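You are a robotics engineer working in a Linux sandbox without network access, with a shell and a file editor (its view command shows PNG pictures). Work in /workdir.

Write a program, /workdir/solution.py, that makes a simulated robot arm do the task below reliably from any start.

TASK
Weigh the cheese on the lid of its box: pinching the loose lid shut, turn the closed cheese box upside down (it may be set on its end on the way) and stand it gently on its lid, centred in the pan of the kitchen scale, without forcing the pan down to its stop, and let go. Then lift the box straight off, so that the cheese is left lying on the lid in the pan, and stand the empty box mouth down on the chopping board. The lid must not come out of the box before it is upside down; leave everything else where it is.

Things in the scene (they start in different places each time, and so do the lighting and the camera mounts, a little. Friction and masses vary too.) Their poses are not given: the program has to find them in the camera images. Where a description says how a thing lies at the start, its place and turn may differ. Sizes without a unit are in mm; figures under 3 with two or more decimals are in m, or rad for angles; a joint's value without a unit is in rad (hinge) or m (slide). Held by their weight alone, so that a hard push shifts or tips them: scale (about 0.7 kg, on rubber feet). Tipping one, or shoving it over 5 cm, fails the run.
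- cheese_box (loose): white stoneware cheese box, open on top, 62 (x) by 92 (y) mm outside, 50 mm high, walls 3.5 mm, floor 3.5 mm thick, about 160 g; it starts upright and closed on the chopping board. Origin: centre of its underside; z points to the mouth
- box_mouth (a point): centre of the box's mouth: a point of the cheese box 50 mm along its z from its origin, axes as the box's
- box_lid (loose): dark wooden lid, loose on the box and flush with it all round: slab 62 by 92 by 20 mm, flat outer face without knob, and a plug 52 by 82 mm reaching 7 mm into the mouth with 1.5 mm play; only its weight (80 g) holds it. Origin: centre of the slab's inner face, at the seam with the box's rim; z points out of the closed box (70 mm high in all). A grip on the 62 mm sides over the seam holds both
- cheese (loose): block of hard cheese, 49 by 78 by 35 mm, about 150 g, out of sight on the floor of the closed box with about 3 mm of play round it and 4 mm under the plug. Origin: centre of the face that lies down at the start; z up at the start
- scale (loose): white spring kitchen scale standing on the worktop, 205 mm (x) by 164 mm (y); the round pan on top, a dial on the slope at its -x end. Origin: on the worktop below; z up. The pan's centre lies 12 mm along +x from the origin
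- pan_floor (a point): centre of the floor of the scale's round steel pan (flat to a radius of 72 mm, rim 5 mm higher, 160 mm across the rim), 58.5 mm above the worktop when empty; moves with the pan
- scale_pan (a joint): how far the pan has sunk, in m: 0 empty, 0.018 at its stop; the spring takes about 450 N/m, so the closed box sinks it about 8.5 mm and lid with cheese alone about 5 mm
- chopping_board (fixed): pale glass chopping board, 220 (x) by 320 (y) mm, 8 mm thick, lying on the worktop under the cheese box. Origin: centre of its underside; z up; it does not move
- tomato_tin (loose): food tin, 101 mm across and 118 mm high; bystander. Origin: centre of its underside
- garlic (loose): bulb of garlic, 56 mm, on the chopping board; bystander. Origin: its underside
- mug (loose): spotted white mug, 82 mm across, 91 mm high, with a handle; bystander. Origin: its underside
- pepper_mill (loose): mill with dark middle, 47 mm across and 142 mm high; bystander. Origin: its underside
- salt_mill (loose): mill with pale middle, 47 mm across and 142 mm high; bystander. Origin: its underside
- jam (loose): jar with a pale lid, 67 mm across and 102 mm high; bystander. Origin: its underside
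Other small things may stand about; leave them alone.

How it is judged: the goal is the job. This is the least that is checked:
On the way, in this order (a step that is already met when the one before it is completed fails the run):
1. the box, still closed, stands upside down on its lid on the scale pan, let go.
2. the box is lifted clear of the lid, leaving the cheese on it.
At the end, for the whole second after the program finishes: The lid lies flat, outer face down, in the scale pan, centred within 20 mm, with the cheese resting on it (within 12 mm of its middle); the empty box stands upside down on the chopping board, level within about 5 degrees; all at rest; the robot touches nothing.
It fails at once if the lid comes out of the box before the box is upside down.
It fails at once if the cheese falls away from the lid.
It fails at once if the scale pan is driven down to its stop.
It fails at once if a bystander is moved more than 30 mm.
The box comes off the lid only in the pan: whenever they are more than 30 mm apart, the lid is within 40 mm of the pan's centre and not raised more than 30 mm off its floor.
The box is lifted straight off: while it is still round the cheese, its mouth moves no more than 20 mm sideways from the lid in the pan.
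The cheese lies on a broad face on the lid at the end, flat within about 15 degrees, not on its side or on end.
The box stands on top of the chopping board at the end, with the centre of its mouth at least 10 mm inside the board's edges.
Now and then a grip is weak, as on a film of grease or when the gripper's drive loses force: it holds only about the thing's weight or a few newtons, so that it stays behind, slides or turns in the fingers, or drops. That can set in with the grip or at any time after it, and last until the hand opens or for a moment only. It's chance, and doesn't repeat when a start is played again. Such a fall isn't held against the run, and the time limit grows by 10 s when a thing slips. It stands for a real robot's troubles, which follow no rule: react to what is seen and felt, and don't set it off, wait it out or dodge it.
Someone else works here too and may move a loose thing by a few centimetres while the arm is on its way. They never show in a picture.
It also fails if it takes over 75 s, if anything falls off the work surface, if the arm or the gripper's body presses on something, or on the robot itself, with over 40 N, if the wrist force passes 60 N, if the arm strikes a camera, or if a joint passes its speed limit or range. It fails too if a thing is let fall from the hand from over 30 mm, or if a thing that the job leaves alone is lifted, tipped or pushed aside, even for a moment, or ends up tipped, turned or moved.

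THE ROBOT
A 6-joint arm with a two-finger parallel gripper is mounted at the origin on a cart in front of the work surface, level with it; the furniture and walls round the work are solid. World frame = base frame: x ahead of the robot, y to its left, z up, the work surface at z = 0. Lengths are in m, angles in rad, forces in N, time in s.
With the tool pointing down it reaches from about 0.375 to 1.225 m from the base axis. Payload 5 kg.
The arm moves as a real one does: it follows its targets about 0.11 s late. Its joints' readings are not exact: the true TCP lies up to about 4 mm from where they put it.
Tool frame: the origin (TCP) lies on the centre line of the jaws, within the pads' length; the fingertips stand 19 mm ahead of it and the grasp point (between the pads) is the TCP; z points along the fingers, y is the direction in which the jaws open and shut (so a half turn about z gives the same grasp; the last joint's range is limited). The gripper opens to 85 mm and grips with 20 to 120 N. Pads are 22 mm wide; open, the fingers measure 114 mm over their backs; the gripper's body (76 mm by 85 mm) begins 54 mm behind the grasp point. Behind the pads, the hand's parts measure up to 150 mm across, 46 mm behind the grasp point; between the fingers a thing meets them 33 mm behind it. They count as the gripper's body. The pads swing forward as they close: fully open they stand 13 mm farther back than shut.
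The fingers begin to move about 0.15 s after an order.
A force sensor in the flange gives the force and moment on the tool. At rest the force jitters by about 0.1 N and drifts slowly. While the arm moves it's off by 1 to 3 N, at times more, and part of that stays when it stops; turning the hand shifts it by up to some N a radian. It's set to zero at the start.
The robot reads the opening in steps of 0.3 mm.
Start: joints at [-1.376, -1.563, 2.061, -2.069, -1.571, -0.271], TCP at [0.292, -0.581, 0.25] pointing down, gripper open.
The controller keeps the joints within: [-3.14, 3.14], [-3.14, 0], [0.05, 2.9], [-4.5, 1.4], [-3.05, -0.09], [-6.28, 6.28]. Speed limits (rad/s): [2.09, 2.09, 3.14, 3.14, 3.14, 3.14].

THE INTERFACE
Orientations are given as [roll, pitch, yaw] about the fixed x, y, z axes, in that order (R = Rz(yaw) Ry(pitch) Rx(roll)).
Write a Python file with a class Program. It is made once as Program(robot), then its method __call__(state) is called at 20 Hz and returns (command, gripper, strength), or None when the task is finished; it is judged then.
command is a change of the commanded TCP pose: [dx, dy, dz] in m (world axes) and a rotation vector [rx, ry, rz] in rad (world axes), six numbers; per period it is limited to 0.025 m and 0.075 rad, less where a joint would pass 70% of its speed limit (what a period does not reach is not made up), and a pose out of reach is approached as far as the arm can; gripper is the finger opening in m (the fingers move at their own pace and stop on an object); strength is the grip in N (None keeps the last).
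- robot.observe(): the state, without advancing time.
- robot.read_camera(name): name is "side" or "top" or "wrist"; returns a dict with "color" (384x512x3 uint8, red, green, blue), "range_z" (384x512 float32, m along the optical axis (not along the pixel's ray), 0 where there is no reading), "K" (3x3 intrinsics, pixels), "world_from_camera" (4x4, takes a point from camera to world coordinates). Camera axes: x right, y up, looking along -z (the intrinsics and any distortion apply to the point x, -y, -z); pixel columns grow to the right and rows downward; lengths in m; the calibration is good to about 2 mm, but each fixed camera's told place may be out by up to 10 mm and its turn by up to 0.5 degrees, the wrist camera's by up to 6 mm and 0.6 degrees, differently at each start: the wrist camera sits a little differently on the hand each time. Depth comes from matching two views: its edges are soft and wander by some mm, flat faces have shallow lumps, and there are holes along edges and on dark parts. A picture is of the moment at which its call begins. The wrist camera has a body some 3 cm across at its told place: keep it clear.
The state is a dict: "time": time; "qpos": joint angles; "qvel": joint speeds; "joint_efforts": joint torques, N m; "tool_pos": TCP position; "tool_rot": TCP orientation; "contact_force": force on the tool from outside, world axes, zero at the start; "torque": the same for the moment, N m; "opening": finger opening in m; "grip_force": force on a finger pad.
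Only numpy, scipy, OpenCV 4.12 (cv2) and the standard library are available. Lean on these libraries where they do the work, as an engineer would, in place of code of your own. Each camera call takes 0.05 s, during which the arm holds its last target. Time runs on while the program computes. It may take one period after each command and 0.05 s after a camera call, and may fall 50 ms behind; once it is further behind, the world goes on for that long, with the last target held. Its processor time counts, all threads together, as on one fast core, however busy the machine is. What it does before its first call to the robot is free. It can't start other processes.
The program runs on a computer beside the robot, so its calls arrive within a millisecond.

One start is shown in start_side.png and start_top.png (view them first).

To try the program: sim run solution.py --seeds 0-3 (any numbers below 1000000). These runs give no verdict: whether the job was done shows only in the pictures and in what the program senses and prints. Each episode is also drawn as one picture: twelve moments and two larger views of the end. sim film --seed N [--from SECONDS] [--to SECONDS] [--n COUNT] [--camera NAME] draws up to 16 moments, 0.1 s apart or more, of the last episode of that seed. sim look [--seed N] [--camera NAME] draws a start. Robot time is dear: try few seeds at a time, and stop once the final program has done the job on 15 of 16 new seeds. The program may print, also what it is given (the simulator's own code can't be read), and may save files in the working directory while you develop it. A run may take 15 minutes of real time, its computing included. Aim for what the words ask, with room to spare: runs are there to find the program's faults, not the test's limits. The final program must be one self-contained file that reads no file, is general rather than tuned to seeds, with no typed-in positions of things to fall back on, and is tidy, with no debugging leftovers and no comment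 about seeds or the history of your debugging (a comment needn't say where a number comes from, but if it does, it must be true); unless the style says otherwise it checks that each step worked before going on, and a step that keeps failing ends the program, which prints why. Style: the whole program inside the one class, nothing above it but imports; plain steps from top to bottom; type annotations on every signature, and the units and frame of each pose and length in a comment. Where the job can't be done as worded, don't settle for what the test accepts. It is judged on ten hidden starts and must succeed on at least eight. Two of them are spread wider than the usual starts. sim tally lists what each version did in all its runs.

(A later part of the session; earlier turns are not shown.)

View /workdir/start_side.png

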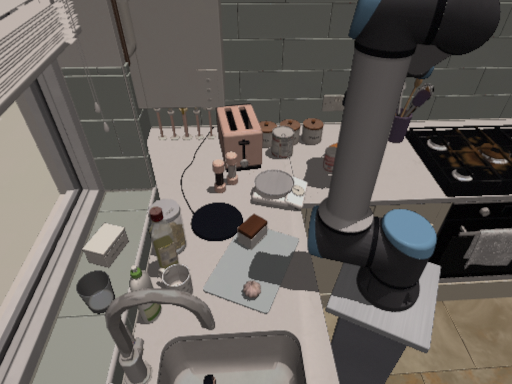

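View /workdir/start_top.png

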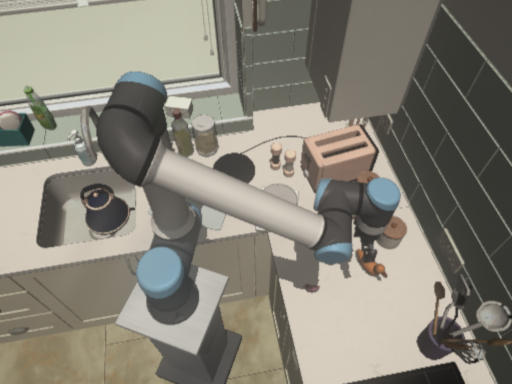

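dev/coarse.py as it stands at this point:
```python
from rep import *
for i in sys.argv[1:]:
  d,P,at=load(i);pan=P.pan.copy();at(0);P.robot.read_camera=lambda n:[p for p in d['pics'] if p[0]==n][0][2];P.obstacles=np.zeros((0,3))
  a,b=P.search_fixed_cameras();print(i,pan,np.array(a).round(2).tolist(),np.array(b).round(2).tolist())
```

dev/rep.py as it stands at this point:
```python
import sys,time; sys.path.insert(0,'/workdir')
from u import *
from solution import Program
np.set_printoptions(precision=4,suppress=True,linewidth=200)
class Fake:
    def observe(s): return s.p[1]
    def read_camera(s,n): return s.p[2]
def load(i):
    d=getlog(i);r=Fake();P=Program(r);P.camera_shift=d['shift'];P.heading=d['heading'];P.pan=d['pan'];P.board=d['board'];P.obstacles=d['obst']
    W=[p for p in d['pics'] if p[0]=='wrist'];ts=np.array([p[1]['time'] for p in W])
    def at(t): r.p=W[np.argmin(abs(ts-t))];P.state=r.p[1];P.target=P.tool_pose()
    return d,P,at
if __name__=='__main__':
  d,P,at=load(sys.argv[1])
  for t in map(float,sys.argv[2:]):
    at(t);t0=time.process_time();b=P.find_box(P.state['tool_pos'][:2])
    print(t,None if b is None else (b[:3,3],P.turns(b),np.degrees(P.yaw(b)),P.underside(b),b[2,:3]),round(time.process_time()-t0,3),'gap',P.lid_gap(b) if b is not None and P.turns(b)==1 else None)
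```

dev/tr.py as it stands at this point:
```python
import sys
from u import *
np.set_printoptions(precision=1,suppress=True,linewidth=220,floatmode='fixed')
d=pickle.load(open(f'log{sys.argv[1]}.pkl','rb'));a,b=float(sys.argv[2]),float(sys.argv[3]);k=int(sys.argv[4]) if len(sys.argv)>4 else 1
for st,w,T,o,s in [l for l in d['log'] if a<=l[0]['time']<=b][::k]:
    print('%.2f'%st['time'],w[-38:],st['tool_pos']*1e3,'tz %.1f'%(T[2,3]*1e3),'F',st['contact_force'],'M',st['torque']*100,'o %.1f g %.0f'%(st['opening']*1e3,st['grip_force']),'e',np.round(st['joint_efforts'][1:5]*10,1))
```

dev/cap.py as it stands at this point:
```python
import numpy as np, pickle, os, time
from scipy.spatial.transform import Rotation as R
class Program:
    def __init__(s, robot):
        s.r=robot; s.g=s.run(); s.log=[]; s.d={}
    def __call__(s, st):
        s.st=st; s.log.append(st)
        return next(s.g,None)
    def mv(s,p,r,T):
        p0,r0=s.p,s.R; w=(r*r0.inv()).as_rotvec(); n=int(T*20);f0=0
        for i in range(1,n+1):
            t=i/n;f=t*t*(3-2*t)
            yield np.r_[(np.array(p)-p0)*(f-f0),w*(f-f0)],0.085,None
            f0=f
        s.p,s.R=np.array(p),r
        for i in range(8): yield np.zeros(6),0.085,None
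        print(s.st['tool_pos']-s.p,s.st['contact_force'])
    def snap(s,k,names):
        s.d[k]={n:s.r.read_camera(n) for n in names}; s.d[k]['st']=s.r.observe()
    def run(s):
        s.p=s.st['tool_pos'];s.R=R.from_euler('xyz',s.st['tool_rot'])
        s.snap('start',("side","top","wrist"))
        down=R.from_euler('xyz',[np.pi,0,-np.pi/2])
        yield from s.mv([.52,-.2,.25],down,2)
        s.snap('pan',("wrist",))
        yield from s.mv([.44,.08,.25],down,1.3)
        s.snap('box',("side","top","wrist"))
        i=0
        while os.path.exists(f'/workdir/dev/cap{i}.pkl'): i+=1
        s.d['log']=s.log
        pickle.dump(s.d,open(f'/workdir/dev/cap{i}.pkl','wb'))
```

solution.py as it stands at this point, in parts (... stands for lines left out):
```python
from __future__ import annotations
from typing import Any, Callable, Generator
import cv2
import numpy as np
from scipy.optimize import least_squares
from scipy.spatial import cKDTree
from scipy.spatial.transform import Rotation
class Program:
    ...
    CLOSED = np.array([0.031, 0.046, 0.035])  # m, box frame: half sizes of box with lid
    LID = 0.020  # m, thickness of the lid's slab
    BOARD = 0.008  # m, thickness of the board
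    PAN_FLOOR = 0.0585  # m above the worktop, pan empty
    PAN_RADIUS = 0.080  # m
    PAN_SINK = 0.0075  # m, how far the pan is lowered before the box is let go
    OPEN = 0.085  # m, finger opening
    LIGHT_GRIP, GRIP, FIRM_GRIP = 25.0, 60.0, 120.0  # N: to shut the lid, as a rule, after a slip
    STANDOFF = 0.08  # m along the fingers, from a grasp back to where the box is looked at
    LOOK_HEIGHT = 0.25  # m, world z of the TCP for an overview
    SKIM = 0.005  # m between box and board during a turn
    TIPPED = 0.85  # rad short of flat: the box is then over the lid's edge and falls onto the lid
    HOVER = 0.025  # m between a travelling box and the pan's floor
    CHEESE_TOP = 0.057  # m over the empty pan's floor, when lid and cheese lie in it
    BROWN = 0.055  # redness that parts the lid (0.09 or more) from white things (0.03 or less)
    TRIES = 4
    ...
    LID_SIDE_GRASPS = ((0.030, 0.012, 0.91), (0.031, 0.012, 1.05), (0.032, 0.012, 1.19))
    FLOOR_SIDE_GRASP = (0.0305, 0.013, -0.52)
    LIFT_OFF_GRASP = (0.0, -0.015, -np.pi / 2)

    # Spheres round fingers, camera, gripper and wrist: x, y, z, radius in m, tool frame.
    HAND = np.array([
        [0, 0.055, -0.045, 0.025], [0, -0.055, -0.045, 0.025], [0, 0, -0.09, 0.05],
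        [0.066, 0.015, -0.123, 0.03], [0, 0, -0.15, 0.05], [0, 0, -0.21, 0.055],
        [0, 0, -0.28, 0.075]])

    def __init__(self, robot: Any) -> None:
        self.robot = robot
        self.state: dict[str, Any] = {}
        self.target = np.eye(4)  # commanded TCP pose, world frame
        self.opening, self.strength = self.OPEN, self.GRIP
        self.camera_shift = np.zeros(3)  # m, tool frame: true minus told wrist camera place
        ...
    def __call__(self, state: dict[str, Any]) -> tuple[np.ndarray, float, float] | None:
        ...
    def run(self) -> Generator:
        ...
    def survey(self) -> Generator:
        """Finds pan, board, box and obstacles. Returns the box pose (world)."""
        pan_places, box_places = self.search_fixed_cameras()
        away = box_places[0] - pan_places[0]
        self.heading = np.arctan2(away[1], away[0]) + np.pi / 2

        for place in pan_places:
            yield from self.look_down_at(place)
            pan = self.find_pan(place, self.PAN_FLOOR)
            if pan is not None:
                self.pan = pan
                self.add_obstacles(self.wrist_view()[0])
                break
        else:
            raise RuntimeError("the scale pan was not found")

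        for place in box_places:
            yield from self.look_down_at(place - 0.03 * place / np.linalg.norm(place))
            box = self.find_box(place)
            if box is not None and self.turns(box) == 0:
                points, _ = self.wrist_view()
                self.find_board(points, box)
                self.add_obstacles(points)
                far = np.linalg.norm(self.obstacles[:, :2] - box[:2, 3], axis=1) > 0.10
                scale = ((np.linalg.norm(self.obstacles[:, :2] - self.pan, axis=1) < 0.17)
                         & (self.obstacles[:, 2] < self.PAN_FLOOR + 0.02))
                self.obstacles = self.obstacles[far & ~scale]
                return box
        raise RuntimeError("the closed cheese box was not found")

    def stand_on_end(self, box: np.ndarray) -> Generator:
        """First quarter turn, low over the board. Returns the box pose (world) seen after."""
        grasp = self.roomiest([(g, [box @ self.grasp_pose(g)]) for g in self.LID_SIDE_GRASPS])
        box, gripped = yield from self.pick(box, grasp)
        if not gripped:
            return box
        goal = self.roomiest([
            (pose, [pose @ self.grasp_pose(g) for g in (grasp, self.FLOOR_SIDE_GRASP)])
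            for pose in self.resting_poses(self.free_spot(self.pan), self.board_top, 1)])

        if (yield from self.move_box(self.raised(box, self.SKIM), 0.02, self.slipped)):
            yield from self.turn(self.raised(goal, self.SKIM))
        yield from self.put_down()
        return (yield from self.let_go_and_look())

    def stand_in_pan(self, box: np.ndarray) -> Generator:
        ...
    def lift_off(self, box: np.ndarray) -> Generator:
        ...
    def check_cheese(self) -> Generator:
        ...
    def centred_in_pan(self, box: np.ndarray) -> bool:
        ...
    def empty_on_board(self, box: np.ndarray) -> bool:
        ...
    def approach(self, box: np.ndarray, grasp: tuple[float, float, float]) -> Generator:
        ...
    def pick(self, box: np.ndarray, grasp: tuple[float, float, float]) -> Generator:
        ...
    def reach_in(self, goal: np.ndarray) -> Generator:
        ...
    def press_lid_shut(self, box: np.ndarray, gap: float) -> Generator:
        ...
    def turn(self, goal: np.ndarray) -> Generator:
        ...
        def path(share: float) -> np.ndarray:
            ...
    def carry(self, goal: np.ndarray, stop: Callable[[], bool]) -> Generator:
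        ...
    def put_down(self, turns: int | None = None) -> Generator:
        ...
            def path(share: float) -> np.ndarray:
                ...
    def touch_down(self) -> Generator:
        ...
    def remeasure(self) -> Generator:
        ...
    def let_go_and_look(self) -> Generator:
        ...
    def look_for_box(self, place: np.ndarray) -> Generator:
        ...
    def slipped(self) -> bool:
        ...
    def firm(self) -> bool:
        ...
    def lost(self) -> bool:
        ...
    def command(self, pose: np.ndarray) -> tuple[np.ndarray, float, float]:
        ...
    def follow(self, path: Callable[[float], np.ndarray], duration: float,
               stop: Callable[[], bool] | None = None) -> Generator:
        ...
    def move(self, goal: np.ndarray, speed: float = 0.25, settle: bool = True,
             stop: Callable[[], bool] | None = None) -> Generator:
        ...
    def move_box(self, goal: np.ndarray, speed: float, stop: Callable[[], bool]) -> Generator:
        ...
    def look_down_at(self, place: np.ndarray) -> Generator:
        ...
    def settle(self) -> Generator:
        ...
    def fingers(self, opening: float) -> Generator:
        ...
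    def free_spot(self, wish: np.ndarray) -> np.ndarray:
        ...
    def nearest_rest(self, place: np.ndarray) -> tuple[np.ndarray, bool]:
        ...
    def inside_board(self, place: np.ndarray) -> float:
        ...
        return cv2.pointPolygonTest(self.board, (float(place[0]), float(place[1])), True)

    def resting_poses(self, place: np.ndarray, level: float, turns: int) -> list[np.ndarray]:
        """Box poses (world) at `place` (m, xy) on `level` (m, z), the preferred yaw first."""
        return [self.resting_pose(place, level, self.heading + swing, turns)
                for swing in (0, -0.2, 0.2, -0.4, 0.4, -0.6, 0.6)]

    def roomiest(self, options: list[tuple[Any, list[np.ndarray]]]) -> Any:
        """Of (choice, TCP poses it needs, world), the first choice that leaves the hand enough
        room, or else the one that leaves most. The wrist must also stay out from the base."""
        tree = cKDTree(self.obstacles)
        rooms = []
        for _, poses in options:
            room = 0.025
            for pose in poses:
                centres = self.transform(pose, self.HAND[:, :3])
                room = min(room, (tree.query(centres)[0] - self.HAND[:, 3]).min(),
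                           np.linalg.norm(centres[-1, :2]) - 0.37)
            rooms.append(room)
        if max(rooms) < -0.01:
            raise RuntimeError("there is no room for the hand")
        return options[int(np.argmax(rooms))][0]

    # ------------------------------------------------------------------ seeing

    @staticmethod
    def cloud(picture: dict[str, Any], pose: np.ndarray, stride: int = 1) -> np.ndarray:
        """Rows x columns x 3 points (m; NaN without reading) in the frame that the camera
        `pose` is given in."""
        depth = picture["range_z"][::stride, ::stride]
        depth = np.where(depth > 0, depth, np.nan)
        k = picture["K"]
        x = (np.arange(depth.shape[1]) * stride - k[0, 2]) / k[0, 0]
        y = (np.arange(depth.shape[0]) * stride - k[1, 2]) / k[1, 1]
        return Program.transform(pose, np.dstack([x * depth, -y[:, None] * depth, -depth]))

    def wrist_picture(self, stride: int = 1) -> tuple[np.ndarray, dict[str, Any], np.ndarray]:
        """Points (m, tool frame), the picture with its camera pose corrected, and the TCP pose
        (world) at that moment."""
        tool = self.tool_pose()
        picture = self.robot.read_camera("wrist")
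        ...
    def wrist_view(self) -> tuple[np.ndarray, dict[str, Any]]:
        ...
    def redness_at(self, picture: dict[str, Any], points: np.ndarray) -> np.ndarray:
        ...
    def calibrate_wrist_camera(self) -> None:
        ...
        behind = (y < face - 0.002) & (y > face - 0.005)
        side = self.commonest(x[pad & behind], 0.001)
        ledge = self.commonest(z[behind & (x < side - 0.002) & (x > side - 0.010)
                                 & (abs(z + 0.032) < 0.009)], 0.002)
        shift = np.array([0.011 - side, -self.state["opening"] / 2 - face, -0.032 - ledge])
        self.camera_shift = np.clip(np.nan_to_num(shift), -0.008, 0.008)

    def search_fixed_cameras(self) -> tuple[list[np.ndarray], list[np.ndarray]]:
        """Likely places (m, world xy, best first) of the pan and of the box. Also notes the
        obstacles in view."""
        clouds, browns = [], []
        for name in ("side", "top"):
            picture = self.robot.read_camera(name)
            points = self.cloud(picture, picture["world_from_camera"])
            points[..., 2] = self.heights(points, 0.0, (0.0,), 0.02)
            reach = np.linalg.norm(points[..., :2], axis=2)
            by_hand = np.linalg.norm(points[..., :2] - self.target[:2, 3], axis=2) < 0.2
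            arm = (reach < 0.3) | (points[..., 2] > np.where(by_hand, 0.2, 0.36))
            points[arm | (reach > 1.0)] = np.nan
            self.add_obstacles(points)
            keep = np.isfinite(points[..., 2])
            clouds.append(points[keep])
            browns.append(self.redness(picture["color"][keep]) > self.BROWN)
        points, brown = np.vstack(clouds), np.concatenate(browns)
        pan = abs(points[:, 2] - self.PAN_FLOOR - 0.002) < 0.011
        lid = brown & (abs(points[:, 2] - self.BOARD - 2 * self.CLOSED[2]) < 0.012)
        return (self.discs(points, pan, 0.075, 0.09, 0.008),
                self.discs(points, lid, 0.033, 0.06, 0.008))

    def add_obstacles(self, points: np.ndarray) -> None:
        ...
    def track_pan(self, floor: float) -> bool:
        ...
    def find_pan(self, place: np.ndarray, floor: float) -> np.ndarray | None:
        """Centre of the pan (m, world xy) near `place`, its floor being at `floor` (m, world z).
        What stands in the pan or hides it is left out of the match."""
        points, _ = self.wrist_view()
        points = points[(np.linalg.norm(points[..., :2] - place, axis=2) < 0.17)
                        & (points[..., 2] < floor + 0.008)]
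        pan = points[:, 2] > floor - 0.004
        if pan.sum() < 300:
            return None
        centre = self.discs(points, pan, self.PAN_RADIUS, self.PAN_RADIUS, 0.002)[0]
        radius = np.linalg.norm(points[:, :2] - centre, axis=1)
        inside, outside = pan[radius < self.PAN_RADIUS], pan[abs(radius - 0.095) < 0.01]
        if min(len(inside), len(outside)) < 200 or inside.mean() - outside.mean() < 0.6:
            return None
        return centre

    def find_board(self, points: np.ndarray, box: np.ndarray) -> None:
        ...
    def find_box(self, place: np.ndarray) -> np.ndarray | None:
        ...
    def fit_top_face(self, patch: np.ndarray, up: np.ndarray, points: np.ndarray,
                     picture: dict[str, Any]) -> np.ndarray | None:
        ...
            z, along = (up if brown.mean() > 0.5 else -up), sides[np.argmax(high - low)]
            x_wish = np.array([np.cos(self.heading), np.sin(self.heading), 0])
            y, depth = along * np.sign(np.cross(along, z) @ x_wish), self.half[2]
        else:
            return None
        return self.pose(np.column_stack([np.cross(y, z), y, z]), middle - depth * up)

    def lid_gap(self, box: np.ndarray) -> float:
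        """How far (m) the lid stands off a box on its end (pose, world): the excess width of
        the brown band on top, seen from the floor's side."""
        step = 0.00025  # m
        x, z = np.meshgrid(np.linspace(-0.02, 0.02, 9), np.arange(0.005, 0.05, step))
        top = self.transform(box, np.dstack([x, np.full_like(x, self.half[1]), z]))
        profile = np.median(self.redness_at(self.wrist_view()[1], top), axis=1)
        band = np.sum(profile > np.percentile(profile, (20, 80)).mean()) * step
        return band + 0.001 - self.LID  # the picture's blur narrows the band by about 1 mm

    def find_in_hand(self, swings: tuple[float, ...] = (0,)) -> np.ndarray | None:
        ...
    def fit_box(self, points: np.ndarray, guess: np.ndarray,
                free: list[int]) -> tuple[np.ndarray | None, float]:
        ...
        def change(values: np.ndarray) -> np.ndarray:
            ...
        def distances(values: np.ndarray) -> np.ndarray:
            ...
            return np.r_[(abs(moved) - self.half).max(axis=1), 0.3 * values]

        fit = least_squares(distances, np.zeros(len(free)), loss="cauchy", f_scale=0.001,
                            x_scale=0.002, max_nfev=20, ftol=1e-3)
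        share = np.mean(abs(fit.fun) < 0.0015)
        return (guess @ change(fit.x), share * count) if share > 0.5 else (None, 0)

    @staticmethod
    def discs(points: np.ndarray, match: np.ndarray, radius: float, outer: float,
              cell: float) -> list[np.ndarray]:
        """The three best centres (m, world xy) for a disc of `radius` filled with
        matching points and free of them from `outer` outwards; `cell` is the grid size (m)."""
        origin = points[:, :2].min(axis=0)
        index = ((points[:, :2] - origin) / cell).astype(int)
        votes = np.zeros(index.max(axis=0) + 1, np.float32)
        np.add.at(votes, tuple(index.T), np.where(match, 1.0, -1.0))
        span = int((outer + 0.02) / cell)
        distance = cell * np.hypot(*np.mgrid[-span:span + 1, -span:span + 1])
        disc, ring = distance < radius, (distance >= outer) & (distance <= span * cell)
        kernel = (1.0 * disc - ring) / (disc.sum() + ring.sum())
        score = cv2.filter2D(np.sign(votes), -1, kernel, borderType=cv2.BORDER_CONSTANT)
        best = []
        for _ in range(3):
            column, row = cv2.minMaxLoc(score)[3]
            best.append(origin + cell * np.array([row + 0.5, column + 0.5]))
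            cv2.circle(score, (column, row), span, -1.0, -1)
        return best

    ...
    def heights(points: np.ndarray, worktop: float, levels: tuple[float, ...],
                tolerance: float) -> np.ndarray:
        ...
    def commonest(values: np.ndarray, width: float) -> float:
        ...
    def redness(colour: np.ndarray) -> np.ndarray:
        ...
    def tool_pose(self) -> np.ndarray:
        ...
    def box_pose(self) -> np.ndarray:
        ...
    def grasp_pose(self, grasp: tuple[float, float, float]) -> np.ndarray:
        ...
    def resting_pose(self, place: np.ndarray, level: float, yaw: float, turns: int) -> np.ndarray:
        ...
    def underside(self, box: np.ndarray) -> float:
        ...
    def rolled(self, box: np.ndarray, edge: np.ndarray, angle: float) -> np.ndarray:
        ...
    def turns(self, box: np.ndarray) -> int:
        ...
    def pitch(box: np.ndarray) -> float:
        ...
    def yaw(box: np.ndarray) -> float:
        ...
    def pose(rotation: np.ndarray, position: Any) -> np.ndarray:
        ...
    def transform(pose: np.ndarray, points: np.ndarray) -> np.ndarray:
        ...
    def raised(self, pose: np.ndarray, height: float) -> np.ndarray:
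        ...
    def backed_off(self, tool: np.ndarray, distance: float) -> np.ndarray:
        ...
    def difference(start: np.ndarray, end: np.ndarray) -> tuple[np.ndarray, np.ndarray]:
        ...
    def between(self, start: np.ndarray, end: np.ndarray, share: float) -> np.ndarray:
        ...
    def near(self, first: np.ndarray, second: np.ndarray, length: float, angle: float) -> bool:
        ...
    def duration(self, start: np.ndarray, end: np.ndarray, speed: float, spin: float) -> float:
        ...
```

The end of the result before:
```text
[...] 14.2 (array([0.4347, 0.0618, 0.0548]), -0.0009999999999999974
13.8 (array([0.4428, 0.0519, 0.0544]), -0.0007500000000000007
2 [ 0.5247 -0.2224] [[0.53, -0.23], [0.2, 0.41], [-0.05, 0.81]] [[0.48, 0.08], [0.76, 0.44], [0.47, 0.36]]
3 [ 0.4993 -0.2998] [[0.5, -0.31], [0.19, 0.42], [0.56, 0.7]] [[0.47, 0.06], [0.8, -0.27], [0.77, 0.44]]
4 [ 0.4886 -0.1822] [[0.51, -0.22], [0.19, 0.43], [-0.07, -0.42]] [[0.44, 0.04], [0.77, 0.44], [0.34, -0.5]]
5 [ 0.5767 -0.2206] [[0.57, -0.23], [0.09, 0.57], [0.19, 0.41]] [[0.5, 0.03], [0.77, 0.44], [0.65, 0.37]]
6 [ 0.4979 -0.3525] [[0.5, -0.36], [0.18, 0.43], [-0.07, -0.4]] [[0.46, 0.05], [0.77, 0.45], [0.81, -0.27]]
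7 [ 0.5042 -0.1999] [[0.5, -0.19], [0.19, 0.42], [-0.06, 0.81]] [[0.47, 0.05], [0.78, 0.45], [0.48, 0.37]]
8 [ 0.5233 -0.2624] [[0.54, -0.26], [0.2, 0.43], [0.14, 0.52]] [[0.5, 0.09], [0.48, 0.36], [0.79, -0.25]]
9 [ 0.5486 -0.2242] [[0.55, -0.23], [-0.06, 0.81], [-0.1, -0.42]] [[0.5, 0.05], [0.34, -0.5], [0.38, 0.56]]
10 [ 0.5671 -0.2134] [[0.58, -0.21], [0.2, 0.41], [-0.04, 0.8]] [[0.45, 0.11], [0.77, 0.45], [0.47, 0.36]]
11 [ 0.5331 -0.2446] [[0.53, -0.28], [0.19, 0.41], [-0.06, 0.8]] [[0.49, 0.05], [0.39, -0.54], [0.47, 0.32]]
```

```bash
cd /workdir/dev; sed -i 's/return band + 0.001 - self.LID  # the picture.s blur narrows the band by about 1 mm/return band + 0.002 - self.LID  # blur takes about 1 mm off each edge of the band/' ../solution.py; cat >> coarse.py <<'E'
import solution
o=cv2.minMaxLoc
def mm(s):
    r=o(s);print('%.2f'%r[1],end=' ');return r
cv2.minMaxLoc=mm
for i in sys.argv[1:]:
  d,P,at=load(i);pan=P.pan.copy();at(0);P.robot.read_camera=lambda n:[p for p in d['pics'] if p[0]==n][0][2];P.obstacles=np.zeros((0,3))
  P.search_fixed_cameras();print()
E
python3 coarse.py 2 3 4 5 6 7 8 9 10 11 | tail -10; python3 - <<'E'
from rep import *
o=[]
for i in (6,5):
  d,P,at=load(i);im=np.zeros((700,750,3),np.uint8);O=d['obst'];O=O[np.argsort(O[:,2])]
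  f=lambda p:(int((0.7-p[1])*500),int((1.0-p[0])*500))
  c=cv2.applyColorMap(np.clip(O[:,2]/.36*255,0,255).astype(np.uint8)[:,None],cv2.COLORMAP_TURBO)[:,0]
  for p,k in zip(O,c): cv2.circle(im,f(p),1,k.tolist(),-1)
  cv2.polylines(im,[np.array([f(p) for p in d['board']])],True,(255,255,255));cv2.circle(im,f(d['pan']),40,(255,255,255))
  from scipy.spatial import cKDTree
  t=cKDTree(O);m={}
  for st,w,T,_,_ in d['log']:
    C=P.transform(T,P.HAND[:,:3]);r=t.query(C)[0]-P.HAND[:,3];k='/'.join(w.split('/')[:2])
    if r.min()<m.get(k,(9,))[0]: m[k]=(round(r.min(),3),r.argmin(),round(st['time'],1))
    cv2.circle(im,f(C[-1]),1,(255,0,255),-1)
  print(m);q=np.array([l[0]['qpos'] for l in d['log']]);print(q.min(0),q.max(0));o.append(im)
cv2.imwrite('m.png',np.hstack(o))
E
```

View /workdir/dev/m.png

```text
0.89 0.17 0.14 0.82 0.65 0.61 
0.85 0.20 0.18 0.88 0.60 0.59 
0.85 0.15 0.14 0.83 0.59 0.57 
0.80 0.17 0.13 0.86 0.67 0.60 
0.79 0.19 0.14 0.82 0.62 0.62 
0.85 0.16 0.15 0.82 0.62 0.60 
0.82 0.14 0.14 0.87 0.60 0.60 
0.85 0.14 0.13 0.85 0.59 0.59 
0.92 0.18 0.14 0.87 0.63 0.62 
0.79 0.15 0.14 0.88 0.66 0.61 
{'survey/look_down_at': (np.float64(0.103), np.int64(1), 1.2), 'stand_on_end/pick': (np.float64(0.187), np.int64(0), 5.8), 'stand_on_end/move_box': (np.float64(0.187), np.int64(0), 6.6), 'stand_on_end/turn': (np.float64(0.107), np.int64(4), 9.4), 'stand_on_end/put_down': (np.float64(0.101), np.int64(4), 10.7), 'stand_on_end/let_go_and_look': (np.float64(0.065), np.int64(6), 11.8), 'stand_in_pan/pick': (np.float64(0.066), np.int64(6), 12.2), 'stand_in_pan/carry': (np.float64(0.048), np.int64(1), 18.8), 'stand_in_pan/settle': (np.float64(0.048), np.int64(1), 19.0), 'stand_in_pan/turn': (np.float64(0.048), np.int64(1), 19.1), 'stand_in_pan/put_down': (np.float64(0.052), np.int64(1), 20.8), 'stand_in_pan/let_go_and_look': (np.float64(0.099), np.int64(1), 23.2), 'approach/move': (np.float64(0.064), np.int64(1), 25.4), 'lift_off/pick': (np.float64(0.054), np.int64(1),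 26.7), 'lift_off/move_box': (np.float64(0.054), np.int64(1), 28.2), 'lift_off/carry': (np.float64(0.059), np.int64(1), 28.8), 'lift_off/put_down': (np.float64(0.149), np.int64(1), 32.9), 'lift_off/let_go_and_look': (np.float64(0.145), np.int64(1), 34.0), 'check_cheese/look_down_at': (np.float64(0.107), np.int64(1), 36.2), '': (np.float64(0.107), np.int64(1), 36.5)}
[-1.376  -2.0089  2.0301 -4.0319 -2.482  -0.271 ] [ 0.3319 -0.9344  2.6689 -1.7273 -0.9725  1.911 ]
{'survey/look_down_at': (np.float64(0.119), np.int64(1), 1.1), 'stand_on_end/pick': (np.float64(0.172), np.int64(1), 6.6), 'stand_on_end/move_box': (np.float64(0.172), np.int64(1), 6.9), 'stand_on_end/turn': (np.float64(0.109), np.int64(4), 9.4), 'stand_on_end/put_down': (np.float64(0.104), np.int64(4), 10.8), 'stand_on_end/let_go_and_look': (np.float64(0.078), np.int64(6), 12.0), 'stand_in_pan/pick': (np.float64(0.079), np.int64(6), 12.3), 'stand_in_pan/carry': (np.float64(0.047), np.int64(3), 18.2), 'stand_in_pan/settle': (np.float64(0.047), np.int64(3), 18.3), 'stand_in_pan/turn': (np.float64(0.048), np.int64(3), 18.6), 'stand_in_pan/put_down': (np.float64(0.055), np.int64(1), 21.1), 'stand_in_pan/let_go_and_look': (np.float64(0.07), np.int64(1), 22.8), 'approach/move': (np.float64(0.079), np.int64(1), 24.4), 'lift_off/pick': (np.float64(0.055), np.int64(1), 26.5), 'lift_off/move_box': (np.float64(0.055), np.int64(1), 27.4), 'lift_off/carry': (np.float64(0.084), np.int64(1), 28.4), 'lift_off/put_down': (np.float64(0.146), np.int64(1), 31.1), 'lift_off/let_go_and_look': (np.float64(0.146), np.int64(1), 32.0), 'check_cheese/look_down_at': (np.float64(0.136), np.int64(1), 35.0), '': (np.float64(0.136), np.int64(1), 35.3)}
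[-1.376  -1.9017  2.0369 -3.8074 -2.4982 -0.271 ] [ 0.3033 -0.9827  2.6002 -1.7528 -0.988   1.6314]
```

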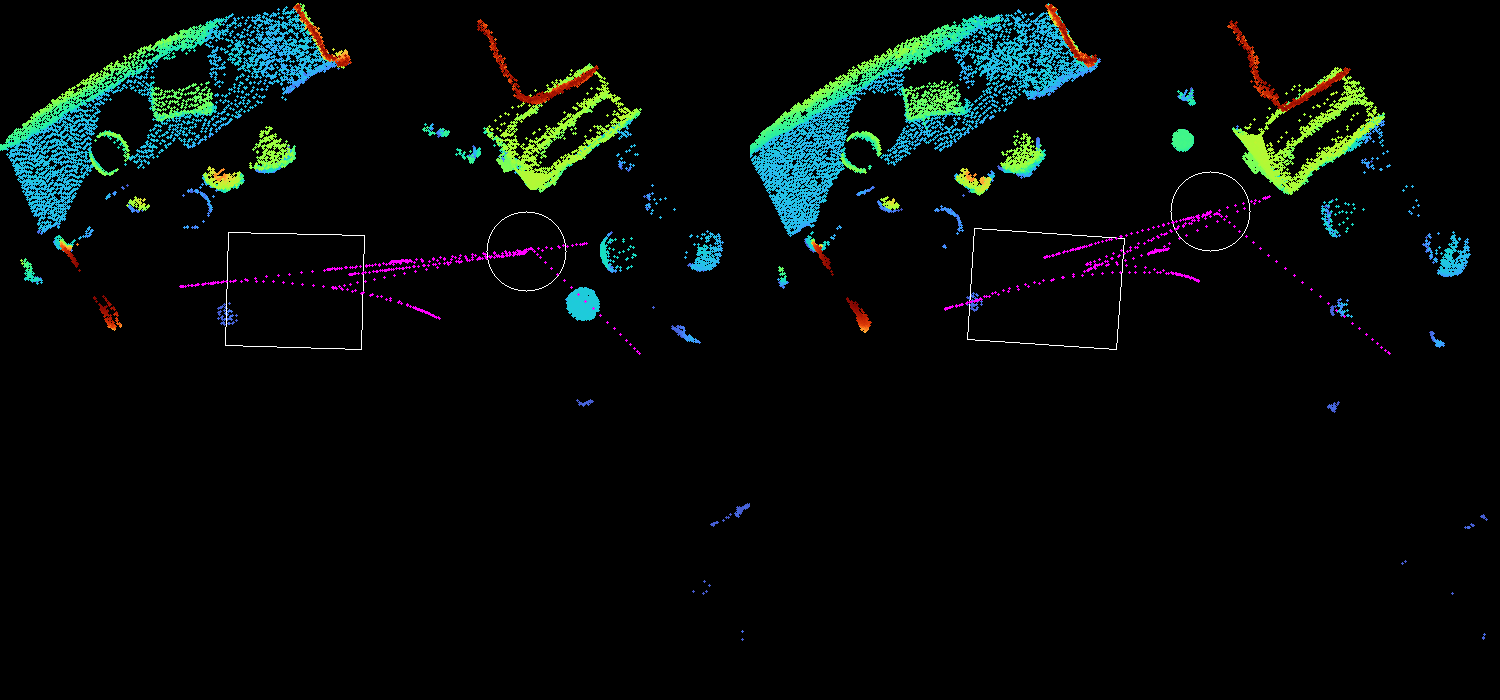

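```bash
cd /workdir/dev; cat > k.py <<'E'
from rep import *
from scipy.optimize import least_squares
for i in range(2,12):
  d=pickle.load(open(f'log{i}.pkl','rb'));b=None
  for st,w,T,_,_ in d['log']:
    F=fk(st['qpos'],True)
    if b is None or F[3][2,3]<b[0]: b=(F[3][2,3],st['time'],F[2][:3,3],F[3][:3,3],st['qpos'])
  print(i,'%.3f t%.1f'%b[:2],b[2],b[3],'pan',d['pan'],b[4].round(2))
P=Program(None);TT=np.array([[0,1,0,0],[-1,0,0,0],[0,0,1,.1535],[0,0,0,1]])
def ik(T,q0):
    return least_squares(lambda q:np.r_[P.difference(fk(q)@TT,T)],q0).x
for pan in([.5,-.2],[.45,-.15],[.58,-.38],[.47,-.38]):
  for h in (-20,0,20,40):
    T=P.resting_pose(np.array(pan),.05,np.pi+np.radians(h),2)@P.grasp_pose(P.FLOOR_SIDE_GRASP)
    q=ik(T,[-.5,-1.2,2.5,-3.5,-2.3,1]);F=fk(q,True);print(pan,h,q.round(2),F[2][:3,3],F[3][:3,3])
E
python3 k.py
```

```text
2 0.132 t21.1 [ 0.3426 -0.0954  0.1318] [0.3893 0.0724 0.1318] pan [ 0.5247 -0.2224] [-0.27 -1.02  2.53 -3.72 -2.49  0.82]
3 0.125 t21.7 [ 0.3207 -0.1474  0.1254] [0.3934 0.0108 0.1254] pan [ 0.4993 -0.2998] [-0.43 -1.    2.53 -3.82 -2.43  0.71]
4 0.125 t22.3 [ 0.2853 -0.0699  0.1249] [0.3267 0.0992 0.1249] pan [ 0.4886 -0.1822] [-0.24 -1.    2.64 -3.93 -2.43  0.71]
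5 0.121 t22.4 [ 0.3727 -0.1067  0.1209] [0.4206 0.0608 0.1209] pan [ 0.5767 -0.2206] [-0.28 -0.98  2.47 -3.81 -2.41  0.68]
6 0.102 t23.0 [ 0.3039 -0.186   0.102 ] [ 0.3948 -0.0375  0.102 ] pan [ 0.4979 -0.3525] [-0.55 -0.93  2.52 -4.03 -2.34  0.53]
7 0.139 t22.4 [ 0.3298 -0.08    0.1389] [0.3709 0.0892 0.1389] pan [ 0.5042 -0.1999] [-0.24 -1.04  2.56 -3.66 -2.52  0.9 ]
8 0.255 t10.7 [0.3375 0.0521 0.2549] [0.311  0.2242 0.2549] pan [ 0.5233 -0.2624] [ 0.15 -1.37  2.55 -2.69 -2.48  1.64]
9 0.127 t22.2 [ 0.3593 -0.1023  0.1272] [0.407  0.0652 0.1272] pan [ 0.5486 -0.2242] [-0.28 -1.    2.5  -3.75 -2.46  0.76]
10 0.111 t22.5 [ 0.3411 -0.1063  0.1111] [0.3929 0.06   0.1111] pan [ 0.5671 -0.2134] [-0.3  -0.96  2.52 -3.98 -2.32  0.54]
11 0.130 t22.2 [ 0.357  -0.1152  0.1305] [0.4105 0.0505 0.1305] pan [ 0.5331 -0.2446] [-0.31 -1.01  2.49 -3.69 -2.49  0.82]
[0.5, -0.2] -20 [-0.22 -1.21  2.36 -2.49 -2.61  1.83] [ 0.4393 -0.0962  0.2333] [0.4765 0.0739 0.2333]
[0.5, -0.2] 0 [-0.22 -1.1   2.52 -3.36 -2.58  1.14] [ 0.3524 -0.0802  0.1629] [0.391  0.0896 0.1629]
[0.5, -0.2] 20 [-0.32 -0.97  2.64 -4.06 -2.32  0.56] [ 0.2777 -0.0912  0.1183] [0.332  0.0743 0.1183]
[0.5, -0.2] 40 [-0.55 -0.86  2.75 -4.49 -1.85  0.17] [ 0.1862 -0.1135  0.1036] [0.2768 0.0352 0.1036]
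[0.45, -0.15] -20 [-0.14 -1.28  2.43 -2.37 -2.59  1.97] [ 0.4044 -0.0576  0.2468] [0.4289 0.1148 0.2468]
[0.45, -0.15] 0 [-0.13 -1.17  2.61 -3.24 -2.61  1.3 ] [ 0.311  -0.0421  0.1789] [0.3344 0.1305 0.1789]
[0.45, -0.15] 20 [-0.22 -0.97  2.72 -4.08 -2.39  0.66] [ 0.2364 -0.0523  0.1242] [0.274  0.1178 0.1242]
[0.45, -0.15] 40 [-0.47 -0.75  2.85 -4.68 -1.92  0.21] [ 0.1443 -0.0735  0.1044] [0.2234 0.0816 0.1044]
[0.58, -0.38] -20 [-0.45 -1.04  2.19 -2.9  -2.61  1.37] [ 0.4885 -0.2365  0.1852] [ 0.5644 -0.0797  0.1852]
[0.58, -0.38] 0 [-0.49 -0.97  2.32 -3.61 -2.44  0.74] [ 0.4161 -0.2246  0.1297] [ 0.4988 -0.0713  0.1297]
[0.58, -0.38] 20 [-0.61 -0.95  2.43 -4.02 -2.09  0.33] [ 0.3331 -0.2341  0.1079] [ 0.4333 -0.0917  0.1079]
[0.58, -0.38] 40 [-0.81 -0.93  2.53 -4.21 -1.63  0.03] [ 0.2426 -0.2542  0.1022] [ 0.3686 -0.134   0.1022]
[0.47, -0.38] -20 [-0.54 -1.08  2.39 -3.2  -2.59  1.21] [ 0.3736 -0.2225  0.169 ] [ 0.4627 -0.0728  0.169 ]
[0.47, -0.38] 0 [-0.61 -0.99  2.51 -3.87 -2.36  0.62] [ 0.3009 -0.2096  0.1215] [ 0.4004 -0.0667  0.1215]
[0.47, -0.38] 20 [-0.78 -0.93  2.62 -4.27 -1.95  0.23] [ 0.2113 -0.2096  0.1049] [ 0.3339 -0.086   0.1049]
[0.47, -0.38] 40 [-1.06 -0.89  2.72 -4.44 -1.41 -0.09] [ 0.1184 -0.2101  0.1026] [ 0.2701 -0.1246  0.1026]
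```

```bash
cd /workdir; python3 - <<'E'
s=open('solution.py').read()
def rep(a,b):
    global s
    assert a in s,a
    s=s.replace(a,b)
def block(a,b,new):
    global s
    i=s.index(a);j=s.index(b,i);s=s[:i]+new+s[j:]
block("        pan_places, box_places =","    def stand_on_end",'''        self.pan, place = self.search_fixed_cameras()
        away = place - self.pan
        self.heading = np.arctan2(away[1], away[0]) + np.pi / 2

        yield from self.look_down_at(self.pan)
        if not self.track_pan(self.PAN_FLOOR):
            raise RuntimeError("the scale pan was not found")
        self.add_obstacles(self.wrist_view()[0])

        # A little nearer to the base than the box, so that the board is in view as well.
        yield from self.look_down_at(place - 0.03 * place / np.linalg.norm(place))
        box = yield from self.look_for_box(place)
        if self.turns(box) != 0:
            raise RuntimeError("the box is not upright and closed")
        points, _ = self.wrist_view()
        self.find_board(points, box)
        self.add_obstacles(points)

        xy, z = self.obstacles[:, :2], self.obstacles[:, 2]
        on_box = np.linalg.norm(xy - box[:2, 3], axis=1) < 0.10
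        on_scale = np.linalg.norm(xy - self.pan, axis=1) < 0.17
        self.obstacles = self.obstacles[~((on_box & (z < 0.095)) | (on_scale & (z < 0.08)))]
        return box

''')
rep("def search_fixed_cameras(self) -> tuple[list[np.ndarray], list[np.ndarray]]:","def search_fixed_cameras(self) -> tuple[np.ndarray, np.ndarray]:")
rep('''"""Likely places (m, world xy, best first) of the pan and of the box. Also notes the
        obstacles in view."""''','''"""Rough places (m, world xy) of the pan and of the box. Also notes the obstacles."""''')
rep("self.PAN_RADIUS, 0.002)[0]","self.PAN_RADIUS, 0.002)")
s=s.replace("self.discs(","self.best_disc(")
rep('''    def discs(points: np.ndarray, match: np.ndarray, radius: float, outer: float,
              cell: float) -> list[np.ndarray]:
        """The three best centres (m, world xy) for a disc of `radius` filled with
        matching points and free of them from `outer` outwards; `cell` is the grid size (m)."""''','''    def best_disc(points: np.ndarray, match: np.ndarray, radius: float, outer: float,
                  cell: float) -> np.ndarray:
        """Best centre (m, world xy) for a disc of `radius` (m) filled with matching points
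        (m, world) and free of them from `outer` (m) outwards; `cell` is the grid size (m)."""''')
block("        kernel = (1.0 * disc","    @staticmethod\n    def heights",'''        score = cv2.filter2D(np.sign(votes), -1, 1.0 * disc - ring, borderType=cv2.BORDER_CONSTANT)
        return origin + cell * (np.array(np.unravel_index(score.argmax(), score.shape)) + 0.5)

''')
rep("for swing in (0, -0.2, 0.2, -0.4, 0.4, -0.6, 0.6)]","for swing in sorted(np.linspace(-0.72, 0.72, 13), key=abs)]")
block("    def roomiest(","    # ------------------------------------------------------------------ seeing",'''    def roomiest(self, options: list[tuple[Any, list[np.ndarray]]]) -> Any:
        """Of (choice, TCP poses it needs, world), the first choice that leaves 30 mm of room,
        or else the one that leaves most."""
        tree = cKDTree(self.obstacles, balanced_tree=False)
        rooms = []
        for choice, poses in options:
            rooms.append(min(self.room(pose, tree) for pose in poses))
            if rooms[-1] > 0.03:
                return choice
        if max(rooms) < -0.02:
            raise RuntimeError("there is no room for the hand")
        return options[int(np.argmax(rooms))][0]

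    def room(self, tool: np.ndarray, obstacles: cKDTree) -> float:
        """Least distance (m) of hand and wrist from obstacles, and of the wrist from low things
        and from the arm's own shoulder, at the TCP pose `tool` (world)."""
        hand = self.transform(tool, self.HAND[:, :3])
        wrist = hand[-1]
        pan_angle = (np.arctan2(wrist[1], wrist[0])
                     - np.arcsin(min(1.0, self.WRIST_ASIDE / np.linalg.norm(wrist[:2]))))
        aside = np.array([-np.sin(pan_angle), np.cos(pan_angle), 0])
        link = np.cross(tool[:3, 2], aside)
        joint = wrist - self.WRIST_LINK * link / np.linalg.norm(link)
        housing = np.linspace(joint, joint - self.WRIST_ASIDE * aside, 3)  # m, world
        radii = np.r_[self.HAND[:, 3], [self.WRIST_RADIUS] * 3]
        return min((obstacles.query(np.vstack([hand, housing]))[0] - radii).min(),
                   joint[2] - self.WRIST_RADIUS - 0.04, np.linalg.norm(housing[-1, :2]) - 0.22)

''')
rep("[0, 0, -0.28, 0.075]])\n","""[0, 0, -0.27, 0.075]])
    # m: from the fourth joint to the wrist's centre, that joint's offset from the arm's plane,
    # and the radius of its housing.
    WRIST_LINK, WRIST_ASIDE, WRIST_RADIUS = 0.12, 0.174, 0.075
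""")
s=s.replace("pan_angle","base_angle")
open('solution.py','w').write(s)
s=open('dev/wrap.txt').read()
rep("        s.log.append(","""        w=s.where()
        if c is not None:
          for f in FAULTS:
            if f[0] in w and f[0] not in s.ft: s.ft[f[0]]=st['time']
            t0=s.ft.get(f[0])
            if t0 is not None and t0>=0 and st['time']>t0+f[1]:
                if c[1]>0.08 or st['time']>t0+f[1]+f[2]: s.ft[f[0]]=-1; print('%.1f fault over'%st['time'])
                else:
                    if (f[0],1) not in s.ft: s.ft[(f[0],1)]=1; print('%.1f FAULT'%st['time'],f)
                    c=(c[0],f[3],20.)
        s.log.append(""")
rep("s.ev=[]","s.ev=[]; s.ft={}")
rep("    def lid_gap(","""    def roomiest(s,o):
        c=super().roomiest(o);i=[k for k,x in enumerate(o) if x[0] is c][0];t=cKDTree(s.obstacles,balanced_tree=False)
        r=min(s.room(p,t) for p in o[i][1])
        if i or r<.03: print('%.1f option %d room %.3f'%(s.state['time'],i,r))
        return c
    def lid_gap(""")
open('dev/wrap.txt','w').write(s)
E
cat > dev/go.sh <<'E'
cd /workdir; f=dev/dbg$3.py; (cat solution.py; echo "FAULTS=[$2]"; cat dev/wrap.txt) > $f; sim run $f --seeds $1 | grep -v "hand (array(\[ *-\?[01]\.[0-9 ]*, *-\?0\. *, *-\?[01]\.[0-9 ]*\]), -\?[01]"
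E
sh dev/go.sh 9-9 "('stand_on_end/turn',0.9,99,0.0619)"; sh dev/go.sh 5-5 "('stand_in_pan/carry',1.2,99,0.0619)"
```

```text
seed 9: ran (43.9 s)
  peaks (forces smoothed over 0.04 s; joint_speed as a share of its limit): {'wrist_N': 15.5, 'joint_speed': 0.48}; upsets: ['scale was moved 22 mm at 24.9 s']
  printed:
    1.9 pan [ 0.5233 -0.2624]
    3.4 box ([0.4892, 0.0804, 0.0421], 0, -161.4, 'under 0.0071', [0.0, 0.0, 1.0])
    4.7 box ([0.4911, 0.0804, 0.0437], 0, -160.8, 'under 0.0087', [0.0, 0.0, 1.0])
    7.8 FAULT ('stand_on_end/turn', 0.9, 99, 0.0619)
    The grip gave way at 8.1 s
    10.7 fault over
    12.1 box ([0.4808, 0.015, 0.0437], 0, -166.9, 'under 0.0087', [0.0, 0.0, 1.0])
    19.4 box ([0.4548, 0.0189, 0.0535], 1, -173.5, 'under 0.0075', [0.0, 1.0, 0.0])
    21.4 box ([0.455, 0.0196, 0.0544], 1, -173.5, 'under 0.0084', [0.0, 1.0, 0.0])
    21.4 gap 0.7
    25.7 pan [ 0.5003 -0.2692]
    25.7 option 1 room 0.041
    31.0 box ([0.4998, -0.269, 0.0841], 2, 179.2, 'under 0.0491', [-0.0, 0.0, -1.0])
    32.5 box ([0.4994, -0.2675, 0.0849], 2, 179.7, 'under 0.0499', [-0.0, 0.0, -1.0])
    32.5 pan [ 0.5054 -0.2752]
    40.6 box ([0.4545, 0.0177, 0.0324], 2, 179.8, 'under 0.0074', [0.0, 0.0, -1.0])
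    Done at 42.5 s
    log 12
seed 9 drawn, picture: /workdir/pics/film_21_9.png
1 run
seed 5: ran (45.75 s, 0.1 s of it while the program computed)
  peaks (forces smoothed over 0.04 s; joint_speed as a share of its limit): {'wrist_N': 19.55, 'joint_speed': 0.48}
  printed:
    1.6 pan [ 0.4976 -0.3492]
    3.4 box ([0.4496, 0.0555, 0.0419], 0, 160.7, 'under 0.0069', [0.0, 0.0, 1.0])
    4.7 box ([0.4524, 0.0554, 0.0441], 0, 159.5, 'under 0.0091', [0.0, 0.0, 1.0])
    12.2 box ([0.4618, 0.0426, 0.0526], 1, -175.6, 'under 0.0066', [0.0, 1.0, 0.0])
    14.1 box ([0.4615, 0.0437, 0.0548], 1, -175.1, 'under 0.0088', [-0.0, 1.0, 0.0])
    14.1 gap 0.2
    17.4 FAULT ('stand_in_pan/carry', 1.2, 99, 0.0619)
    The grip gave way at 17.6 s
    20.8 fault over
    22.1 box ([0.4615, 0.0419, 0.0548], 1, -174.3, 'under 0.0088', [0.0, 1.0, 0.0])
    22.1 gap 0.5
    26.9 pan [ 0.4946 -0.3494]
    26.9 option 3 room 0.042
    32.2 box ([0.4944, -0.349, 0.0831], 2, 171.4, 'under 0.0481', [0.0, 0.0, -1.0])
    33.8 box ([0.4945, -0.3473, 0.085], 2, 170.5, 'under 0.0500', [0.0, 0.0, -1.0])
    33.8 pan [ 0.4976 -0.3523]
    42.1 box ([0.4613, 0.0425, 0.0324], 2, 171.0, 'under 0.0074', [0.0, 0.0, -1.0])
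    Done at 44.3 s
    log 13
seed 5 drawn, picture: /workdir/pics/film_22_5.png
1 run
```

```bash
cd /workdir/dev; python3 tr.py 13 17.3 17.9; cat > pp.py <<'E'
from rep import *
for i in (4,5,6,7,9,10,11,12,13):
  d,P,at=load(i);L=d['log']
  t=[l[0]['time'] for l in L if l[1].startswith('lift_off')][0];at(t);b=P.find_box(P.pan);u=P.underside(b)
  pts=P.wrist_view()[0];pts=pts[(np.linalg.norm(pts[...,:2]-P.pan,axis=2)<.17)&(pts[...,2]<u+.008)]
  o=[P.best_disc(pts,pts[:,2]>u-k,r,r,.002)-b[:2,3] for k,r in ((.004,.08),(.0025,.08),(.001,.08),(.0025,.082))]
  at(L[-1][0]['time']);f=P.find_pan(P.pan,u+.004)
  print(i,(np.array(o)*1e3).round(1).tolist(),((f-b[:2,3])*1e3).round(1))
E
python3 pp.py; cd ..; (sh dev/go.sh 10-10 "('stand_on_end/turn',1.5,99,0.0624),('lift_off/carry',0.9,99,0.0626)" a > dev/oa.txt; sh dev/go.sh 11-11 "('stand_in_pan/carry',0.9,0.1,0.0624),('lift_off/move_box',0.35,99,0.0626)" b > dev/ob.txt); cat dev/oa.txt dev/ob.txt
```

```text
17.35 tand_in_pan/carry/move_box/move/follow [465.8  -1.3 158.9] tz 159.0 F [ 1.9 -0.4 -1.2] M [-88.8 -21.9 -24.7] o 61.2 g 66 e [ -58.3 -443.0  -28.6   -2.6]
17.40 tand_in_pan/carry/move_box/move/follow [466.7 -13.0 158.7] tz 159.0 F [ 0.3 -1.4 -1.9] M [-132.9  -14.6  -20.4] o 61.2 g 66 e [-173.1 -433.9  -38.3    6.2]
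17.50 tand_in_pan/carry/move_box/move/follow [469.2 -37.0 158.9] tz 159.0 F [ 1.9 -0.5 -1.2] M [-101.0  -23.9  -26.9] o 61.2 g 66 e [ -97.0 -431.0  -28.6   -0.2]
17.55 stand_in_pan/put_down/remeasure/settle [470.1 -49.6 158.7] tz 159.0 F [ 0.6 -2.4 -1.2] M [-119.8  -13.9  -20.3] o 62.0 g 11 e [-150.2 -456.1  -38.0    2.7]
17.60 stand_in_pan/put_down/remeasure/settle [471.7 -65.2 158.8] tz 159.0 F [ 1.7 -9.5 -2.7] M [-230.1  -25.9  -21.0] o 62.0 g 10 e [-472.6 -299.4  -33.4   22.8]
17.65 stand_in_pan/put_down/remeasure/settle [472.9 -76.2 159.0] tz 159.0 F [ 1.1 -9.9 -3.5] M [-236.8  -35.5  -25.7] o 62.0 g 10 e [-473.7 -277.3  -26.9   21.1]
17.70 stand_in_pan/put_down/remeasure/settle [473.3 -81.5 159.0] tz 159.0 F [ 1.8 -6.8 -3.9] M [-188.8  -25.8  -23.9] o 62.0 g 10 e [-379.8 -333.7  -30.5   14.1]
17.75 stand_in_pan/put_down/remeasure/settle [473.3 -83.6 158.9] tz 159.0 F [ 2.7 -4.8 -4.4] M [-170.7  -24.2  -23.8] o 62.0 g 10 e [-335.1 -366.6  -31.9   11.0]
17.80 stand_in_pan/put_down/remeasure/settle [473.2 -84.3 158.8] tz 159.0 F [ 2.0 -4.7 -3.4] M [-163.1  -23.6  -23.2] o 62.0 g 10 e [-308.3 -378.6  -31.7    9.7]
17.85 stand_in_pan/put_down/remeasure/settle [473.2 -84.6 158.8] tz 159.0 F [ 1.9 -4.6 -2.9] M [-161.0  -21.8  -23.3] o 62.0 g 10 e [-296.5 -382.2  -32.0    9.2]
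17.90 an/put_down/carry/move_box/move/follow [473.2 -84.7 158.8] tz 159.0 F [ 2.0 -4.4 -3.5] M [-159.7  -22.4  -23.2] o 62.0 g 10 e [-292.1 -383.8  -31.7    8.9]
4 [[1.9, -4.9], [1.9, -4.9], [1.9, -4.9], [1.9, -2.9]] [ 1.  -2.2]
5 [[2.6, -1.9], [2.6, -1.9], [2.6, -1.9], [2.6, 0.1]] [2.8 0.1]
6 [[4.5, -6.6], [4.5, -4.6], [4.5, -4.6], [4.5, -2.6]] [ 4.6 -3.5]
7 [[0.7, -3.4], [0.7, -1.4], [0.7, -1.4], [0.7, 0.6]] [-1.3  0.2]
9 [[0.2, -2.7], [2.2, -2.7], [2.2, -2.7], [2.2, -0.7]] [ 2.3 -1. ]
10 [[-0.2, -2.2], [-0.2, -2.2], [-0.2, -2.2], [-0.2, -0.2]] [-0.3 -0.2]
11 [[0.5, -3.0], [0.5, -3.0], [2.5, -1.0], [0.5, -1.0]] [0.5 0.1]
12 [[7.1, -6.0], [7.1, -6.0], [7.1, -6.0], [7.1, -4.0]] [ 7.2 -6.5]
13 [[2.2, -4.5], [2.2, -4.5], [2.2, -4.5], [4.2, -2.5]] [ 2.2 -2.1]
seed 10: stopped at 34.48 s: the force at the wrist passed 60 N (34.48 s)
  peaks (forces smoothed over 0.04 s; joint_speed as a share of its limit): {'wrist_N': 76.76, 'joint_speed': 0.51}
  printed:
    1.9 pan [ 0.5137 -0.1983]
    3.3 box ([0.4775, 0.0103, 0.0422], 0, -170.1, 'under 0.0072', [0.0, 0.0, 1.0])
    4.5 box ([0.4782, 0.0096, 0.0437], 0, -169.6, 'under 0.0087', [0.0, 0.0, 1.0])
    8.3 FAULT ('stand_on_end/turn', 1.5, 99, 0.0624)
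    The grip gave way at 8.6 s
    8.9 hand (array([-1.5,  0. , 15.4]), 14.6) open 0.0623 grip 0 pitch 90 under 0.0065
    8.9 fault over
    10.4 box ([0.4667, 0.0281, 0.0527], 1, -170.3, 'under 0.0067', [0.0, 1.0, 0.0])
    12.1 box ([0.4706, 0.0234, 0.0542], 1, -171.0, 'under 0.0082', [0.0, 1.0, 0.0])
    12.1 gap 6.5
    The lid is 6.5 mm ajar; pressing it shut
    18.9 box ([0.4691, 0.0264, 0.0542], 1, -171.1, 'under 0.0082', [0.0, 1.0, 0.0])
    18.9 gap -0.2
    22.9 pan [ 0.5132 -0.1982]
    28.2 box ([0.513, -0.1975, 0.0833], 2, -171.9, 'under 0.0483', [0.0, 0.0, -1.0])
    29.8 box ([0.513, -0.1957, 0.0847], 2, -172.1, 'under 0.0497', [0.0, 0.0, -1.0])
    29.8 pan [ 0.5142 -0.2009]
    33.6 FAULT ('lift_off/carry', 0.9, 99, 0.0626)
seed 10 drawn, picture: /workdir/pics/film_23_10.png
1 run
seed 11: ran (21.57 s, 0.07 s of it while the program computed)
  peaks (forces smoothed over 0.04 s; joint_speed as a share of its limit): {'wrist_N': 11.92, 'joint_speed': 0.51}
  printed:
    1.8 pan [ 0.4515 -0.2325]
    3.2 box ([0.4288, 0.0374, 0.0421], 0, -176.0, 'under 0.0071', [0.0, 0.0, 1.0])
    4.4 box ([0.4312, 0.0369, 0.0444], 0, -174.6, 'under 0.0094', [0.0, 0.0, 1.0])
    11.7 box ([0.4336, 0.0711, 0.0533], 1, -174.3, 'under 0.0073', [0.0, 1.0, 0.0])
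    13.7 box ([0.4354, 0.0722, 0.0548], 1, -173.7, 'under 0.0088', [0.0, 1.0, 0.0])
    13.7 gap 0.0
    16.6 FAULT ('stand_in_pan/carry', 0.9, 0.1, 0.0624)
    16.8 fault over
    The grip gave way at 16.8 s
    18.9 box None
    19.9 box None
    20.0 box None
    20.1 box None
    Stopped at 20.2 s: the box is lost, or lies in a way that it cannot be gripped
    log 14
seed 11 drawn, picture: /workdir/pics/film_24_11.png
1 run
```

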